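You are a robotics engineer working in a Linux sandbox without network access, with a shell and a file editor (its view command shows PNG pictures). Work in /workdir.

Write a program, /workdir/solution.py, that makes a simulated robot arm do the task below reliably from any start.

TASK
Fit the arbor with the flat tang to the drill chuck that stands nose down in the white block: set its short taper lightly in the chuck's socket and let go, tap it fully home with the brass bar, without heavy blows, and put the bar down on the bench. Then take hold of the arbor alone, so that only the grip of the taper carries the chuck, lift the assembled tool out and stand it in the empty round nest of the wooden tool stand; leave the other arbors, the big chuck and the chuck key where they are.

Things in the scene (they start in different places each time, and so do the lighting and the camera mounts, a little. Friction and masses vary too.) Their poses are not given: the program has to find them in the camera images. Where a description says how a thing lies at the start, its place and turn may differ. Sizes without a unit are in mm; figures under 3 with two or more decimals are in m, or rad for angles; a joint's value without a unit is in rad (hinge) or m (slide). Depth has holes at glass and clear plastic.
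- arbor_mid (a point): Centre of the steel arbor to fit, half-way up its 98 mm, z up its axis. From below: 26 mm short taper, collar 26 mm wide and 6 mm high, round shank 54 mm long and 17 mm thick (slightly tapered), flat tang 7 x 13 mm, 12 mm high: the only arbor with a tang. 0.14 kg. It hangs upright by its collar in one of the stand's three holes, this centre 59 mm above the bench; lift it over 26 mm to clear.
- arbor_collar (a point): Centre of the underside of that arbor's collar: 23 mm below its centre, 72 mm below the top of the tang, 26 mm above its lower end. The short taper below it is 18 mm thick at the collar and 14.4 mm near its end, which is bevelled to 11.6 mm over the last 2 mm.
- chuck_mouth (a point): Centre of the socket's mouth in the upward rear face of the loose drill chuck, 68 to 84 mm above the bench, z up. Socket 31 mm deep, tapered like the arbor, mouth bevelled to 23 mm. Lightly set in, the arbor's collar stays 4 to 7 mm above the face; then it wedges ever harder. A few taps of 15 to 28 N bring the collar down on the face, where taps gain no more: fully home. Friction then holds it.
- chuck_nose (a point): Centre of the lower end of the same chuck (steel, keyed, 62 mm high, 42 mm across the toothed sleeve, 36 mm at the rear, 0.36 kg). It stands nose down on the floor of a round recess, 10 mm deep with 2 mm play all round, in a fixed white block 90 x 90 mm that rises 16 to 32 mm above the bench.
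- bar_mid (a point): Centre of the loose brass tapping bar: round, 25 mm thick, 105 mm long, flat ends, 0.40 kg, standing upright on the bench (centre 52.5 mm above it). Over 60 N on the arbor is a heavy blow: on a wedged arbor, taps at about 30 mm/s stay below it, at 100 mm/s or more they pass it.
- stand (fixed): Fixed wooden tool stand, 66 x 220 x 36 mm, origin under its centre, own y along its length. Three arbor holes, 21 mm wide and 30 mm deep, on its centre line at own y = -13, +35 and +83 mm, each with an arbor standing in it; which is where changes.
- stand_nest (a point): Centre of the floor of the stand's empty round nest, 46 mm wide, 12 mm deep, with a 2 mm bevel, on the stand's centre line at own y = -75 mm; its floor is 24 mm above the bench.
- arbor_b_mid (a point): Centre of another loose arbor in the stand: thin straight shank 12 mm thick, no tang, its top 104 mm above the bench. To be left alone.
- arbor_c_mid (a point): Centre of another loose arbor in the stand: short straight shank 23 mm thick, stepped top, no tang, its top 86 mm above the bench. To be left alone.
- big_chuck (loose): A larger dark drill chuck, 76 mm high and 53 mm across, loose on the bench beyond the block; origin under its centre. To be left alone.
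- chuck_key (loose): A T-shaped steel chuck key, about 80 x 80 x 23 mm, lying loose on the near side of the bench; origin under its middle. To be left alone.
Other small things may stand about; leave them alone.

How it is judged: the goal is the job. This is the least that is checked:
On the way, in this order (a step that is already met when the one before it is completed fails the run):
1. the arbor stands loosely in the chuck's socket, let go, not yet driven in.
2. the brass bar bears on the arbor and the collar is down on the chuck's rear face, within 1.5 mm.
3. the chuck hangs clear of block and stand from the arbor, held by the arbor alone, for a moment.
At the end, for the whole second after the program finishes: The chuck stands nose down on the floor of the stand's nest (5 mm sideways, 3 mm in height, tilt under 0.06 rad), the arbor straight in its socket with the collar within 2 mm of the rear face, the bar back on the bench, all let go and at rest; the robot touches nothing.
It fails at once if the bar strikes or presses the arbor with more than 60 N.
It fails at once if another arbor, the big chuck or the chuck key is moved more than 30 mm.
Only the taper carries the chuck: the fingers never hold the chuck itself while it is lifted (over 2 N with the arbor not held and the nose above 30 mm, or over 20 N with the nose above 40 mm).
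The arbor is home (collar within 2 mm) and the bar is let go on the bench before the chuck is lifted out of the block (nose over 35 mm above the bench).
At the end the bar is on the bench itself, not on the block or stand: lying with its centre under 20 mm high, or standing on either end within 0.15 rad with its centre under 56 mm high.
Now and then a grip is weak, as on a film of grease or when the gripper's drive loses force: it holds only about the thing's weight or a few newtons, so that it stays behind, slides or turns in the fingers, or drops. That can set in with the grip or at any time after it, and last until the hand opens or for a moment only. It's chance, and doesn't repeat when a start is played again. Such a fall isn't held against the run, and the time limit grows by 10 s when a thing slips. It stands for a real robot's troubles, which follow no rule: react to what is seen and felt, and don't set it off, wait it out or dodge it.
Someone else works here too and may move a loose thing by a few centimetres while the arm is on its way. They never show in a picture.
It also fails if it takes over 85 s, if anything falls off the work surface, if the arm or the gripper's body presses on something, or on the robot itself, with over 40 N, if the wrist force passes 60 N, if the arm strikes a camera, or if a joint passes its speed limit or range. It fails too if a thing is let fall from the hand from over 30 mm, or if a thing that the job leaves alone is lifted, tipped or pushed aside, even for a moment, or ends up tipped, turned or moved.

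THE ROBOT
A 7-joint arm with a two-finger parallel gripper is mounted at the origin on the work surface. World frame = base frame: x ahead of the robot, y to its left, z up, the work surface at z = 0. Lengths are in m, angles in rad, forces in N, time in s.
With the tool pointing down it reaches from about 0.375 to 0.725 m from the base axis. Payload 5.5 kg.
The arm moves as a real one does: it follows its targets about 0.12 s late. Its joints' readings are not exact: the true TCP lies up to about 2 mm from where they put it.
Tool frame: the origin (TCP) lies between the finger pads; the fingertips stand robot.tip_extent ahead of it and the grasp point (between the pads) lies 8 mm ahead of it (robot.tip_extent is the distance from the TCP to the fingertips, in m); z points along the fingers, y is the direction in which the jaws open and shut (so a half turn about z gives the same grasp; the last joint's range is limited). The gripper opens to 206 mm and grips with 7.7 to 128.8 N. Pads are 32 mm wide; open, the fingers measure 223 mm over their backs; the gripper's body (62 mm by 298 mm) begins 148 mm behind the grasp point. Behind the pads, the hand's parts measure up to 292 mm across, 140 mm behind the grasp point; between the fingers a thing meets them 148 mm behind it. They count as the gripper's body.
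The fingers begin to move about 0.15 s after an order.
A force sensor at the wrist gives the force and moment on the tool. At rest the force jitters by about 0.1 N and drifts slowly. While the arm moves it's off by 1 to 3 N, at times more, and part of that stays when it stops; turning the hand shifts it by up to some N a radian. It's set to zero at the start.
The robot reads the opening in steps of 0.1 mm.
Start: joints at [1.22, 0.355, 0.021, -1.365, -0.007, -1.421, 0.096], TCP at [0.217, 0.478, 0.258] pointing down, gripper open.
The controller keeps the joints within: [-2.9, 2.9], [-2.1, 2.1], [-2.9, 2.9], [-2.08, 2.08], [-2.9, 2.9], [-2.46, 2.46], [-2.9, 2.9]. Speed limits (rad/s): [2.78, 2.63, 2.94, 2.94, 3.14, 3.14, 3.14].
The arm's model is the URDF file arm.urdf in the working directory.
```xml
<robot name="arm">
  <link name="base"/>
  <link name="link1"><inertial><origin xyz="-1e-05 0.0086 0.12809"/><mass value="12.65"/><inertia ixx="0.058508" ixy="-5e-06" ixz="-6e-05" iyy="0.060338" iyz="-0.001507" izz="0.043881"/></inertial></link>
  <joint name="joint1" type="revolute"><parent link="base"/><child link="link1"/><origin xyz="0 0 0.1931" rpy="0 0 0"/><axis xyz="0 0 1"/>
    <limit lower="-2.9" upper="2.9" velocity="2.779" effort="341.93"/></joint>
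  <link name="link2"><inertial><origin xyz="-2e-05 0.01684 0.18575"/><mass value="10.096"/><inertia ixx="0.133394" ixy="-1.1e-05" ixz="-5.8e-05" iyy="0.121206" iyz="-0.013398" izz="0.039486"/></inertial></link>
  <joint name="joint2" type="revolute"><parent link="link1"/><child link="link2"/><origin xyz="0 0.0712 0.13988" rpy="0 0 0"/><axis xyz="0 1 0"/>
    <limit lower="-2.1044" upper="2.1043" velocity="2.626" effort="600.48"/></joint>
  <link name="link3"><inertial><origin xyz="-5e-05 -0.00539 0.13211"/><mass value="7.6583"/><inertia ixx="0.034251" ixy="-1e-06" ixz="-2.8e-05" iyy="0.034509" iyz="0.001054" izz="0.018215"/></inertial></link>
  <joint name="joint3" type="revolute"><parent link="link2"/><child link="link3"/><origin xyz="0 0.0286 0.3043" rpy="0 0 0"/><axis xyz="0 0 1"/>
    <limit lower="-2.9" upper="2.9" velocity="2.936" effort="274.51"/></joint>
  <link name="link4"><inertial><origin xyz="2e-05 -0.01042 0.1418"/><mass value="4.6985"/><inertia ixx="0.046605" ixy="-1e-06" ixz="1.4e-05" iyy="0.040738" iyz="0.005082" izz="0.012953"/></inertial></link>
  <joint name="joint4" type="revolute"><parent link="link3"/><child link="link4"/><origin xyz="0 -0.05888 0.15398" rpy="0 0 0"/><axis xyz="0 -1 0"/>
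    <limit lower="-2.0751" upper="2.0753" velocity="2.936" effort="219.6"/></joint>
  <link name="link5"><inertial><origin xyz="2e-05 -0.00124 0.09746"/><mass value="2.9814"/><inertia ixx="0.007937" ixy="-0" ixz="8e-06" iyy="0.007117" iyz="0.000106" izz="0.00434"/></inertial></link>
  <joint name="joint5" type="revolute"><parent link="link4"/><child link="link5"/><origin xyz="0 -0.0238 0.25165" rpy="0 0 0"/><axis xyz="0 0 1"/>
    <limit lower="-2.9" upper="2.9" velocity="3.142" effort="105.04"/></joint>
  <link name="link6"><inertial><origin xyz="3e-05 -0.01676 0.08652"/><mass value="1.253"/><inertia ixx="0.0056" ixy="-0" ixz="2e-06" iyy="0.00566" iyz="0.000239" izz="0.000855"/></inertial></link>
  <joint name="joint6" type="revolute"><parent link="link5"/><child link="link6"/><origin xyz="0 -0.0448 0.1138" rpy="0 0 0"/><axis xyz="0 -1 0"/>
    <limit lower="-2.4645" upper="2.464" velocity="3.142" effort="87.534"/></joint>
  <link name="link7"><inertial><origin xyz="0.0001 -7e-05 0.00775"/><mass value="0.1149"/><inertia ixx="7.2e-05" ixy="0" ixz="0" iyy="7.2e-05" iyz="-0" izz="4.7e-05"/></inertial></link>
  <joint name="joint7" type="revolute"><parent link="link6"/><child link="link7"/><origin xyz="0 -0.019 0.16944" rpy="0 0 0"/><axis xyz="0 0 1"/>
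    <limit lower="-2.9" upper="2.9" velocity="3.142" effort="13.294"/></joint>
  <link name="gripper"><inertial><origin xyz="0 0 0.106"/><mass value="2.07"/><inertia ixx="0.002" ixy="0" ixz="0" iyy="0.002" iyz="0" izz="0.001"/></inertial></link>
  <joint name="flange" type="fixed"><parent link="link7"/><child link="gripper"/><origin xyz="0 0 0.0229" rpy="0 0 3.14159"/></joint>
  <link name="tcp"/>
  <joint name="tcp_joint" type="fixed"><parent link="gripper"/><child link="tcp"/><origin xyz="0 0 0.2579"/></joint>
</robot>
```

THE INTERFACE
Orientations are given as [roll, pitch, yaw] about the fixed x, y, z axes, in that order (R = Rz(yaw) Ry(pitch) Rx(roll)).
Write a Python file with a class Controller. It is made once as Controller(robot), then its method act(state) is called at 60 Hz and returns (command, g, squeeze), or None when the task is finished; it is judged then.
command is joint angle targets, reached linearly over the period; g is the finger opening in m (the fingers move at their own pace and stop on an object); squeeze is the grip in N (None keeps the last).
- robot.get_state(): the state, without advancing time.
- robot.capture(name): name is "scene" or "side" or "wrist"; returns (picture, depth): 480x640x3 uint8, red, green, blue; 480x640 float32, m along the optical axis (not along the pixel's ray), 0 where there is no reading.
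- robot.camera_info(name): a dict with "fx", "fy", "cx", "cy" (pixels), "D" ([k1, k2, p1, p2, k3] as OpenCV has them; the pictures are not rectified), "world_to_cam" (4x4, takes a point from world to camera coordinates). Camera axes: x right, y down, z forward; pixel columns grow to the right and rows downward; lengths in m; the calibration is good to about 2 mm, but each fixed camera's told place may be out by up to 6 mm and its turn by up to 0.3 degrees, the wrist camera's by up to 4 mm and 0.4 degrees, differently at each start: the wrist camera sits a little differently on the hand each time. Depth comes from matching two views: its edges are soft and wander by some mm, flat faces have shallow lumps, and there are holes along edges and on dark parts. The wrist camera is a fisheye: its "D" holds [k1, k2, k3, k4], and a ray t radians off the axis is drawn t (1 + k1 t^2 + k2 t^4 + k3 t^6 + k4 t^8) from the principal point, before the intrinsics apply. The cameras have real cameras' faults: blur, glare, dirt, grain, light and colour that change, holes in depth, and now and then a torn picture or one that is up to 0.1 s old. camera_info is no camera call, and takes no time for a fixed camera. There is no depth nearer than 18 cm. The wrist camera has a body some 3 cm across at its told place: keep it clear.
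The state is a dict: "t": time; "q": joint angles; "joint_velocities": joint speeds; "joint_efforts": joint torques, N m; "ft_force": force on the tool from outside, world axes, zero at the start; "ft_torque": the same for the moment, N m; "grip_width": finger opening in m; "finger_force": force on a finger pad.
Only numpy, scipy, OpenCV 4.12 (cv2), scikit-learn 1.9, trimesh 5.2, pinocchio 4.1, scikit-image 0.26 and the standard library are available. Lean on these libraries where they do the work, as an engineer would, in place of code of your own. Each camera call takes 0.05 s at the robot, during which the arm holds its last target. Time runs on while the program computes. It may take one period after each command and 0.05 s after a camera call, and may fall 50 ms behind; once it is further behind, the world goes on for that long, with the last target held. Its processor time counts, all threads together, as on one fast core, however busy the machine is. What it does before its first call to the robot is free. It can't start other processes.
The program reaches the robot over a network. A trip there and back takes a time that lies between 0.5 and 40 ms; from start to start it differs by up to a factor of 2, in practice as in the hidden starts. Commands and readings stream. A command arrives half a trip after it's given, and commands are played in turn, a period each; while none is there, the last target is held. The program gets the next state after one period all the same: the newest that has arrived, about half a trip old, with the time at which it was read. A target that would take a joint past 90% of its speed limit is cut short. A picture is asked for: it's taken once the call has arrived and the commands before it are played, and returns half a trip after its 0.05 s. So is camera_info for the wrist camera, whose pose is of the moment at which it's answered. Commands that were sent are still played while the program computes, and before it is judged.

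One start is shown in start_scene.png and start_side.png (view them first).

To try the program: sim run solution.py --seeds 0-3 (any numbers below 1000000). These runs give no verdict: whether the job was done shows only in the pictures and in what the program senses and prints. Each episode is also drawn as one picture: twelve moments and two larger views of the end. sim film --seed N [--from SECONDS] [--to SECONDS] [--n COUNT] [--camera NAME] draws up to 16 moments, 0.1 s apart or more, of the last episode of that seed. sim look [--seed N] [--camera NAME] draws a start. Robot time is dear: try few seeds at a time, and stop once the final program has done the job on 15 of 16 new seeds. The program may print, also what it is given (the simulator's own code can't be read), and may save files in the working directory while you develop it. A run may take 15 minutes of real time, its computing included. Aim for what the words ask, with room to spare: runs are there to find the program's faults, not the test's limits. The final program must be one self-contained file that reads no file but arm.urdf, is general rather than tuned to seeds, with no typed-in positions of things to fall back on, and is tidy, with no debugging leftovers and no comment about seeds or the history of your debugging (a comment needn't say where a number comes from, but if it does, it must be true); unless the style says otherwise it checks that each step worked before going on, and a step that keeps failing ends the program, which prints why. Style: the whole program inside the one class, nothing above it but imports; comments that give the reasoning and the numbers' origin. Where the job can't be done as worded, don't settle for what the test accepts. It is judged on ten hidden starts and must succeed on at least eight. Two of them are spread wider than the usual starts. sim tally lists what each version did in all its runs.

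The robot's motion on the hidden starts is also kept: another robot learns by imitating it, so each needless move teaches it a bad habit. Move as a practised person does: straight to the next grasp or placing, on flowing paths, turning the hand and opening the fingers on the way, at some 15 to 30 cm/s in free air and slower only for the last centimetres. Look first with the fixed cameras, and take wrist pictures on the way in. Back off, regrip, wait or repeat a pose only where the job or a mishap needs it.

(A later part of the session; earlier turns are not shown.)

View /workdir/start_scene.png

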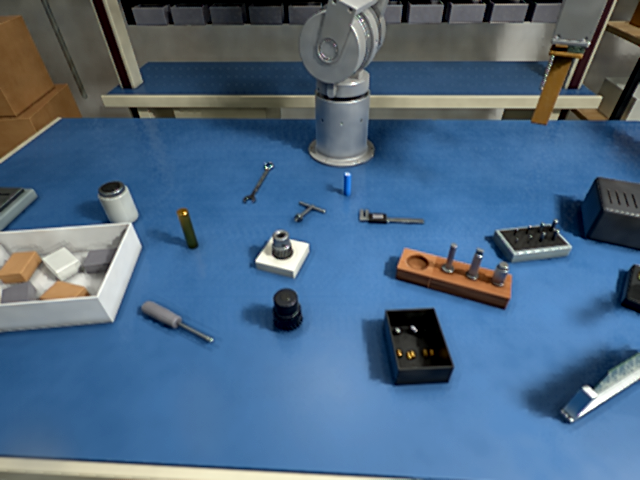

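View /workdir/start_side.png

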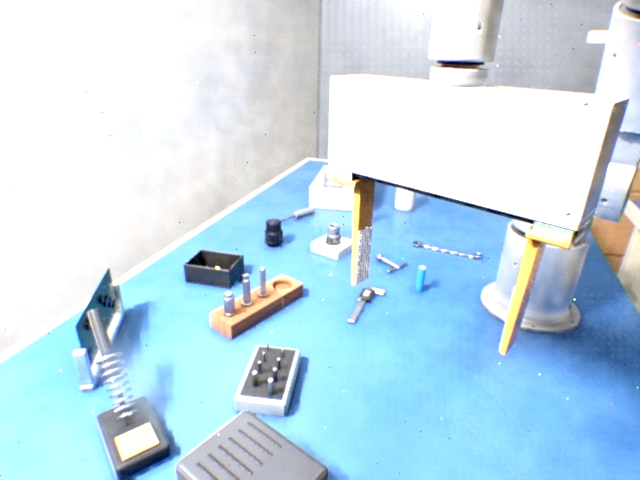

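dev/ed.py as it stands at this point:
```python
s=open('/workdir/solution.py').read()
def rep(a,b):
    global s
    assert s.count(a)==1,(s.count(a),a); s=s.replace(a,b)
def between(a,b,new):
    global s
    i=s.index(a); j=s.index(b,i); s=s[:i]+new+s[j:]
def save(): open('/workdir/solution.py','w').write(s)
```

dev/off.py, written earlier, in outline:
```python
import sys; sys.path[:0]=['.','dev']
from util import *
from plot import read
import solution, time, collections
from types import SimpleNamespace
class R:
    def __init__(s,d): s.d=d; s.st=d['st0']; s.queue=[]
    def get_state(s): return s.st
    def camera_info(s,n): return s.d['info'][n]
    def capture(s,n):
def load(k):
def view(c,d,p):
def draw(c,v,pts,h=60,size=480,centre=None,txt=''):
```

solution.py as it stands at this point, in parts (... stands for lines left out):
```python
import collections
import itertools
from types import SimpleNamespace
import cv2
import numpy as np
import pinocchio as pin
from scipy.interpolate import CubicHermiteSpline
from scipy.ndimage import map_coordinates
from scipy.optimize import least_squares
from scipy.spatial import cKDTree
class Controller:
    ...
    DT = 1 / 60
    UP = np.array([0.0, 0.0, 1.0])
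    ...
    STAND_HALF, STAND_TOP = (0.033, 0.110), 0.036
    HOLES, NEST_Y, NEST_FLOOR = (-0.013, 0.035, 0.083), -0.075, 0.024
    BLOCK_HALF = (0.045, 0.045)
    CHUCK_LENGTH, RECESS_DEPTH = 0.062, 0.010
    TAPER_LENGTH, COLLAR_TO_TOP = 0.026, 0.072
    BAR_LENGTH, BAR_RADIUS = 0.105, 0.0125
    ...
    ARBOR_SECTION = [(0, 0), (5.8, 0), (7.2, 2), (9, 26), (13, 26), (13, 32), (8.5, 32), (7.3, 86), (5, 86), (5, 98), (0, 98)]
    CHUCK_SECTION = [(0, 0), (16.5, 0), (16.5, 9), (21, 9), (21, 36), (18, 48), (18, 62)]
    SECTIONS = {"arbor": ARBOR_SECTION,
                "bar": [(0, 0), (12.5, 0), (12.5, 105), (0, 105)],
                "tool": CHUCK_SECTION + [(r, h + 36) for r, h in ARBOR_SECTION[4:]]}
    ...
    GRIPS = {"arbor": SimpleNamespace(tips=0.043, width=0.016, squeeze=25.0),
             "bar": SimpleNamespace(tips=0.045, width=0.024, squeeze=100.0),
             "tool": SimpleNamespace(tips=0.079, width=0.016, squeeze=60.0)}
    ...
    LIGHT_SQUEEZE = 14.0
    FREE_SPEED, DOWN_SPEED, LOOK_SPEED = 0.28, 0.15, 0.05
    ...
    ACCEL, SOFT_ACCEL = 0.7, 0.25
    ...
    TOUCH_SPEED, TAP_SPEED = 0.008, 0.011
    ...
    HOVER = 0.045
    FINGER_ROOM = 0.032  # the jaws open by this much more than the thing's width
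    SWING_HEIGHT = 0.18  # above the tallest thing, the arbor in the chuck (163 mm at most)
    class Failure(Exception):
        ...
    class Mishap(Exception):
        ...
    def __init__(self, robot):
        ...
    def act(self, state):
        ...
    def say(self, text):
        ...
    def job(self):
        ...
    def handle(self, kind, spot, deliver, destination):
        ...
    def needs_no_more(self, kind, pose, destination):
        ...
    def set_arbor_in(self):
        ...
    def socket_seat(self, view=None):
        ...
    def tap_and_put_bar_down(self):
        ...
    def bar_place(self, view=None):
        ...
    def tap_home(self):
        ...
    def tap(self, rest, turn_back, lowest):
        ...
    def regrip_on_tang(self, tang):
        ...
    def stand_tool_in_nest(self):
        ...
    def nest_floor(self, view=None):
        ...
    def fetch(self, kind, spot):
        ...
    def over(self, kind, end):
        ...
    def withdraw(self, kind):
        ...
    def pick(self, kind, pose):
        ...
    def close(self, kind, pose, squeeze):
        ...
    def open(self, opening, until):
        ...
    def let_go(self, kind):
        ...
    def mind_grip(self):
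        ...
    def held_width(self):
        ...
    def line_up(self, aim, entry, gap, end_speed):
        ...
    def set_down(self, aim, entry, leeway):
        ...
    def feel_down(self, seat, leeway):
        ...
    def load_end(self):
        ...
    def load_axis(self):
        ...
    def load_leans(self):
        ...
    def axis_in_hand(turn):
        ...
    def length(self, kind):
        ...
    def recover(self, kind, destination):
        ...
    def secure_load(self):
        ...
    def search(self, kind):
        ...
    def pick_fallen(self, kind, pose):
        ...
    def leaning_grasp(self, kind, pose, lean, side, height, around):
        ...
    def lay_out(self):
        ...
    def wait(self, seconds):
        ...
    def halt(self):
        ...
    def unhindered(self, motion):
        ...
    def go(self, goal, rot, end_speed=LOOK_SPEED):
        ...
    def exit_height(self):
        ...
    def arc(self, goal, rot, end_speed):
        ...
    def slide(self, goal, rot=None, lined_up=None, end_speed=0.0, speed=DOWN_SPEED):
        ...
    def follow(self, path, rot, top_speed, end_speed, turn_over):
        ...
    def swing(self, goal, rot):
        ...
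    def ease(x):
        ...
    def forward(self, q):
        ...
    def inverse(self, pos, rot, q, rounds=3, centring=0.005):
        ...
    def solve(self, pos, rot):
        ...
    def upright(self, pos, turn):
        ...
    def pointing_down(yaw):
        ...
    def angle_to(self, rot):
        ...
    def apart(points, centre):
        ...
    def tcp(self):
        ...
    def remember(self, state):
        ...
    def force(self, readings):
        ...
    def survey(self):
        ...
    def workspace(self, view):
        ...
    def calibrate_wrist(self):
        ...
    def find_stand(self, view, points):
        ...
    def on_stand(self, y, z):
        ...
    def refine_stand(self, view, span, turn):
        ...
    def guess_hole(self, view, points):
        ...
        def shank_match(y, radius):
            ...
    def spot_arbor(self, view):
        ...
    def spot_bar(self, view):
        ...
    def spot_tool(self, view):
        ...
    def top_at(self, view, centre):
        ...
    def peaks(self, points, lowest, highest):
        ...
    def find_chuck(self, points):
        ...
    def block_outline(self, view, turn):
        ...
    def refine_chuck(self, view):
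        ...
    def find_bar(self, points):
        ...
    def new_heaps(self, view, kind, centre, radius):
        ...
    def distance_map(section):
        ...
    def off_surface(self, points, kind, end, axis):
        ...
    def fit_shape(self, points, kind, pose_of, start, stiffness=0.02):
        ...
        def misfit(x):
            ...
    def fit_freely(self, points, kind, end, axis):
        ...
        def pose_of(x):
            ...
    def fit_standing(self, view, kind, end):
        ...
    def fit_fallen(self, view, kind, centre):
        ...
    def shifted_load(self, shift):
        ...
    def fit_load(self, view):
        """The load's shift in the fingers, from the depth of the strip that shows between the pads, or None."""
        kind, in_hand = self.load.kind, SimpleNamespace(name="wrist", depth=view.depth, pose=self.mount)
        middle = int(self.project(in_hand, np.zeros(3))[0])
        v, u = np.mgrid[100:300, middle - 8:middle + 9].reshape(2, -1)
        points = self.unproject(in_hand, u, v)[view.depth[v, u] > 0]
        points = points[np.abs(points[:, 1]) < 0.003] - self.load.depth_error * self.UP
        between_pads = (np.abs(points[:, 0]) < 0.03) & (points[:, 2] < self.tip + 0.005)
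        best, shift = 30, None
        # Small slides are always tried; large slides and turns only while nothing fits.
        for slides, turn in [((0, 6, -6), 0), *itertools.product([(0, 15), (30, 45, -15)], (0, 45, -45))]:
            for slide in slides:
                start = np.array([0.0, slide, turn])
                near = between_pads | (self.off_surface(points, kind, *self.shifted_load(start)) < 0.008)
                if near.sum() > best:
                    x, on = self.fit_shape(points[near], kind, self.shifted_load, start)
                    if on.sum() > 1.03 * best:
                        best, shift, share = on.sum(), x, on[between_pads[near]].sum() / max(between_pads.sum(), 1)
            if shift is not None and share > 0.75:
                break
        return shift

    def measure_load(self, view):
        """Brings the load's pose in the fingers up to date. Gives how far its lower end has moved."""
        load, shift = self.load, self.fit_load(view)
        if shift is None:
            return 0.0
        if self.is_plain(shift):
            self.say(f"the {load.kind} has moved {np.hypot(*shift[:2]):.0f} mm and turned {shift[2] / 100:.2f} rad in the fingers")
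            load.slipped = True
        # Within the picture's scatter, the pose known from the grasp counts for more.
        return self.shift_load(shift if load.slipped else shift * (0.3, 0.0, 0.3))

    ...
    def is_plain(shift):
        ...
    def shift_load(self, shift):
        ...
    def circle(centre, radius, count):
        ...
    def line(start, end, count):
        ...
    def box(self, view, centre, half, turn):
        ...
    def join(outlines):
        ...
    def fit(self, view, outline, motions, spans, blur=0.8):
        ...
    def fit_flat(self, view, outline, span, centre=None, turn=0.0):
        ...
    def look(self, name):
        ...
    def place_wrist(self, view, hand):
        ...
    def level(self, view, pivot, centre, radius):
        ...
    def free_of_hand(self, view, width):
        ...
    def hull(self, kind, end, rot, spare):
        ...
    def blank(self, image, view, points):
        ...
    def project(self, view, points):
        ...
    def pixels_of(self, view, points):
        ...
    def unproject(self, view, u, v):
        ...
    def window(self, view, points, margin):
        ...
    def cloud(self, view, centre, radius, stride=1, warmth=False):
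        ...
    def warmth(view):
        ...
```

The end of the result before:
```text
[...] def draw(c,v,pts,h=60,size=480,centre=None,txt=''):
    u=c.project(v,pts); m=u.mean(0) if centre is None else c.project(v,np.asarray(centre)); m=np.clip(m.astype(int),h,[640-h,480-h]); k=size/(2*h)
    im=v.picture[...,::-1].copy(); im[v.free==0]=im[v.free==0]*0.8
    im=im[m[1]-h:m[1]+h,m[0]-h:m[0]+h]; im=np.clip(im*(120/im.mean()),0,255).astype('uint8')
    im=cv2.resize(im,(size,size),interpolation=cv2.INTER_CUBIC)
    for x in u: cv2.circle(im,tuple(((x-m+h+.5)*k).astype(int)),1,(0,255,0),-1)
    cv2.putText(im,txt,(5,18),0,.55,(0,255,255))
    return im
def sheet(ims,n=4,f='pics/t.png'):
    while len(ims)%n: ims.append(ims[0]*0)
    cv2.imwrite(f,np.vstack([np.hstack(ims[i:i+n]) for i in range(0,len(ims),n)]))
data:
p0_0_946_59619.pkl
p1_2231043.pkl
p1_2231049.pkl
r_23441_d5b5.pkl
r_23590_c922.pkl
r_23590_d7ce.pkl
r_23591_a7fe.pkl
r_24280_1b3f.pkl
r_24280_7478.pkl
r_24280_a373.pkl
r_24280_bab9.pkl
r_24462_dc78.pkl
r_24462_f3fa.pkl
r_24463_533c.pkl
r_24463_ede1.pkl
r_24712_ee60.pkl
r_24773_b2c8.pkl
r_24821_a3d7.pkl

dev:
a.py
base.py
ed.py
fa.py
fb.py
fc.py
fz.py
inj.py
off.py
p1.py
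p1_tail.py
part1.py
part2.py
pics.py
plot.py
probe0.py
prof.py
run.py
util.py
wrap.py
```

```bash
cd /workdir && cat dev/a.py; cat dev/prof.py; sim tally
```

```text
from off import *
import os
for f in sorted(glob.glob('data/r_*'),key=os.path.getmtime)[4:]:
    k=f[-8:-4]; c,d=load(k)
    try: c.survey()
    except Exception as e: print(k,e); continue
    W=[p for p in d['pics'] if p['n']=='wrist']
    if len(W)<4: continue
    s0=c.stand.copy(); m0=c.mouth.copy(); h0=c.hole
    v=view(c,d,W[1]); a=c.spot_arbor(v); old=W[2]['places']['arbor']
    p=next((p for p in W if p['load'] and p['b']['t']>5 and c.apart(fk(p['b']['q'])[:3,3],c.mouth)<0.02),None)
    if p is None: continue
    c.load=p['load']; c.load.depth_error/=1e3; v=view(c,d,p); c.refine_chuck(v); t=time.process_time(); sh=c.fit_load(v); t=time.process_time()-t
    S=[s for s in d['st'] if p['b']['t']+0.8<s['t']<p['b']['t']+0.9]
    print(k,h0==c.hole,'stand d',((c.stand-s0)*1e3).round(1),'arbor vs old',((a-old)*1e3).round(1),'mouth-scene',((c.mouth-m0)*1e3).round(1),'mouth vs old aim',((c.mouth-S[0]['cmd']-v.hand[:3,:3]@c.load.end)[:2]*1e3).round(1),sh.round(1),round(t,3),round(c.tang_error*1e3,1))
from off import *
ims=[]
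for k in sys.argv[1:]:
    c,d=load(k)
    for j,p in enumerate(d['pics']):
        if p['n']!='wrist' or not 0.005<p['b']['grip_width']<0.026: continue
        ld=p['load'] or (d['pics'][j+1]['load'] if j+1<len(d['pics']) else None)
        if not ld: continue
        c.mount=p['mount']; c.load=ld; v=view(c,d,p); sh=c.fit_load(v); v.pose=c.mount.copy()
        vv,uu=np.mgrid[100:305,300:330].reshape(2,-1); m=v.depth[vv,uu]>0; P=c.unproject(v,uu[m],vv[m]); P=P[abs(P[:,1])<0.003]
        im=np.full((560,400,3),255,'uint8'); px=lambda q:(int(160+q[0]*3000),int(200+q[2]*3000))
        cv2.rectangle(im,px([-.016,0,-.06]),px([.016,0,.019]),(200,200,200))
        for x,col in((np.zeros(3),(200,120,0)),(sh,(0,160,0))):
            if x is None: continue
            e,a=c.shifted_load(x); n=np.array([a[2],0,-a[0]])
            for sg in(1,-1): cv2.polylines(im,[np.array([px(e+a*h/1e3+sg*n*r/1e3) for r,h in c.SECTIONS[ld.kind]])],False,col)
        for q in P: cv2.circle(im,px(q),1,(0,0,200),-1)
        cv2.putText(im,f"{k} {p['b']['t']:.1f} {None if sh is None else sh.round(1)}",(5,20),0,.5,(0,0,0))
        im[-120:,-120:]=cv2.resize(p['im'][180:300,256:376,::-1],(120,120)); ims.append(im)
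sheet(ims,5)
version 1, dev/probe0.py: 1 runs, on seeds 0; peak wrist force 0 N, highest fall 0 mm, largest shift of a thing to be left alone 0 mm
version 2, dev/p1.py: 3 runs, on seeds 1-3; peak wrist force 4 N, highest fall 0 mm, largest shift of a thing to be left alone 0 mm
version 3, dev/run.py: 1 runs, on seeds 1; peak wrist force 55 N, highest fall 1 mm, largest shift of a thing to be left alone 0 mm
version 4, dev/run.py: 4 runs, on seeds 4-7; peak wrist force 62 N, highest fall 5 mm, largest shift of a thing to be left alone 0 mm
version 5, dev/run.py: 4 runs, on seeds 4-7; peak wrist force 55 N, highest fall 1 mm, largest shift of a thing to be left alone 0 mm
version 6, dev/run.py: 4 runs, on seeds 4,6,8-9; peak wrist force 39 N, highest fall 4 mm, largest shift of a thing to be left alone 0 mm
version 7, dev/fa.py: 1 runs, on seeds 10; peak wrist force 13 N, highest fall 68 mm, largest shift of a thing to be left alone 0 mm
version 8, dev/fb.py: 1 runs, on seeds 11; peak wrist force 21 N, highest fall 98 mm, largest shift of a thing to be left alone 0 mm
version 9, dev/fc.py: 1 runs, on seeds 12; peak wrist force 46 N, highest fall 80 mm, largest shift of a thing to be left alone 0 mm
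The program as it stands hasn't run.
```

```bash
cd /workdir && python3 - <<'E'
import sys; sys.path.insert(0,'dev')
from ed import *
import ed
between("        best, shift = 30, None\n        # Small slides are always tried","    def measure_load",'''        best, shift = 30, None
        # Large slides and turns are tried only while nothing fits.
        for slide, turn in itertools.product((0, 15, 30, 45, -15), (0, 45, -45)):
            start = np.array([0.0, slide, turn])
            near = between_pads | (self.off_surface(points, kind, *self.shifted_load(start)) < 0.008)
            if near.sum() <= best:
                continue
            x, on = self.fit_shape(points[near], kind, self.shifted_load, start)
            # A slide shows only at shoulders and ends, where a local fit can overlook it.
            slid = [x + (0, more, 0) for more in range(-10, 11, 2)]
            counts = [np.sum(np.abs(self.off_surface(points[near], kind, *self.shifted_load(y))) < 0.002) for y in slid]
            if max(counts) > 1.03 * on.sum():
                x, on = self.fit_shape(points[near], kind, self.shifted_load, slid[np.argmax(counts)])
            if on.sum() > 1.03 * best:
                best, shift = on.sum(), x
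                if on[between_pads[near]].sum() > 0.75 * between_pads.sum():
                    break
        return shift

''')
save()
E
cat > dev/b.py <<'E'
from off import *
import os
for f in sorted(glob.glob('data/r_*'),key=os.path.getmtime)[8:]:
    k=f[-8:-4]; c,d=load(k)
    for j,p in enumerate(d['pics']):
        if p['n']!='wrist' or not 0.005<p['b']['grip_width']<0.026: continue
        ld=p['load']
        if not ld: continue
        if abs(ld.depth_error)>0.01: ld.depth_error/=1e3
        c.mount=p['mount']; c.load=ld; v=view(c,d,p)
        t=time.process_time(); sh=c.fit_load(v); t=time.process_time()-t
        print(k,ld.kind,round(p['b']['t'],1),None if sh is None else sh.round(1),round(t*1e3),round(ld.depth_error*1e3,1))
E
OMP_NUM_THREADS=1 OPENBLAS_NUM_THREADS=1 python3 dev/b.py
```

```text
f3fa arbor 5.9 [1.  0.2 0.8] 4 -0.3
f3fa bar 13.3 [ 0.2 -0.   0. ] 3 -0.6
f3fa bar 21.0 [0.3 0.  0. ] 3 -0.6
f3fa tool 27.1 [-0.2  0.1 -2.8] 4 -1.4
ede1 arbor 6.2 [-0.2  0.1 -2.9] 4 -0.5
ede1 bar 13.8 [-0.4 -0.1 -1.4] 3 -0.3
ede1 bar 21.7 [-0.5 -0.2 -1.1] 3 -0.3
ede1 tool 28.2 [-0.7 -0.6 -0.9] 3 -1.1
dc78 arbor 6.3 [ 1.  -0.5  0.1] 9 -0.6
dc78 arbor 9.4 [ 1.1 -0.4  2.1] 4 -0.6
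dc78 bar 14.6 [-0.2  0.3 -0.6] 3 -0.3
dc78 bar 22.4 [-0.1  0.2 -1. ] 3 -0.3
dc78 tool 28.9 [-0.5 -0.3 -1.8] 3 -1.1
dc78 tool 30.6 [ 0.6 12.7 -0.5] 5 -1.1
533c arbor 9.4 [ 0.9  0.1 -0.9] 4 0.8
533c bar 16.9 [-0.5 -0.  -0.6] 3 0.9
533c bar 24.8 [-0.2  0.1  0.8] 3 0.9
533c tool 31.5 [-0.3  0.1  0.3] 3 0.4
ee60 arbor 36.0 [ 0.4  1.4 -1. ] 5 1.7
ee60 arbor 38.1 [-1.8  5.2  0.9] 6 1.7
ee60 arbor 38.5 [-0.3  5.  -2.2] 6 1.7
b2c8 arbor 6.8 [-0.8 -0.1 -2. ] 3 -0.4
b2c8 bar 24.4 [-0.2  0.3 -0.8] 3 0.8
b2c8 bar 26.6 [-3.9  2.2  7.7] 5 0.8
a3d7 arbor 6.5 [0.7 0.3 1.6] 4 -2.8
a3d7 arbor 9.6 [ 1.2 -0.3  3.6] 3 -2.8
a3d7 bar 14.9 [ 0.8  6.  -1.4] 4 -3.0
a3d7 bar 22.9 [-0.2 -0.1  0. ] 3 -3.0
a3d7 tool 42.9 [ 0.3 -2.1 -1.5] 4 -3.0
a3d7 tool 45.3 [-0.4  0.2  1.7] 4 -3.0
```

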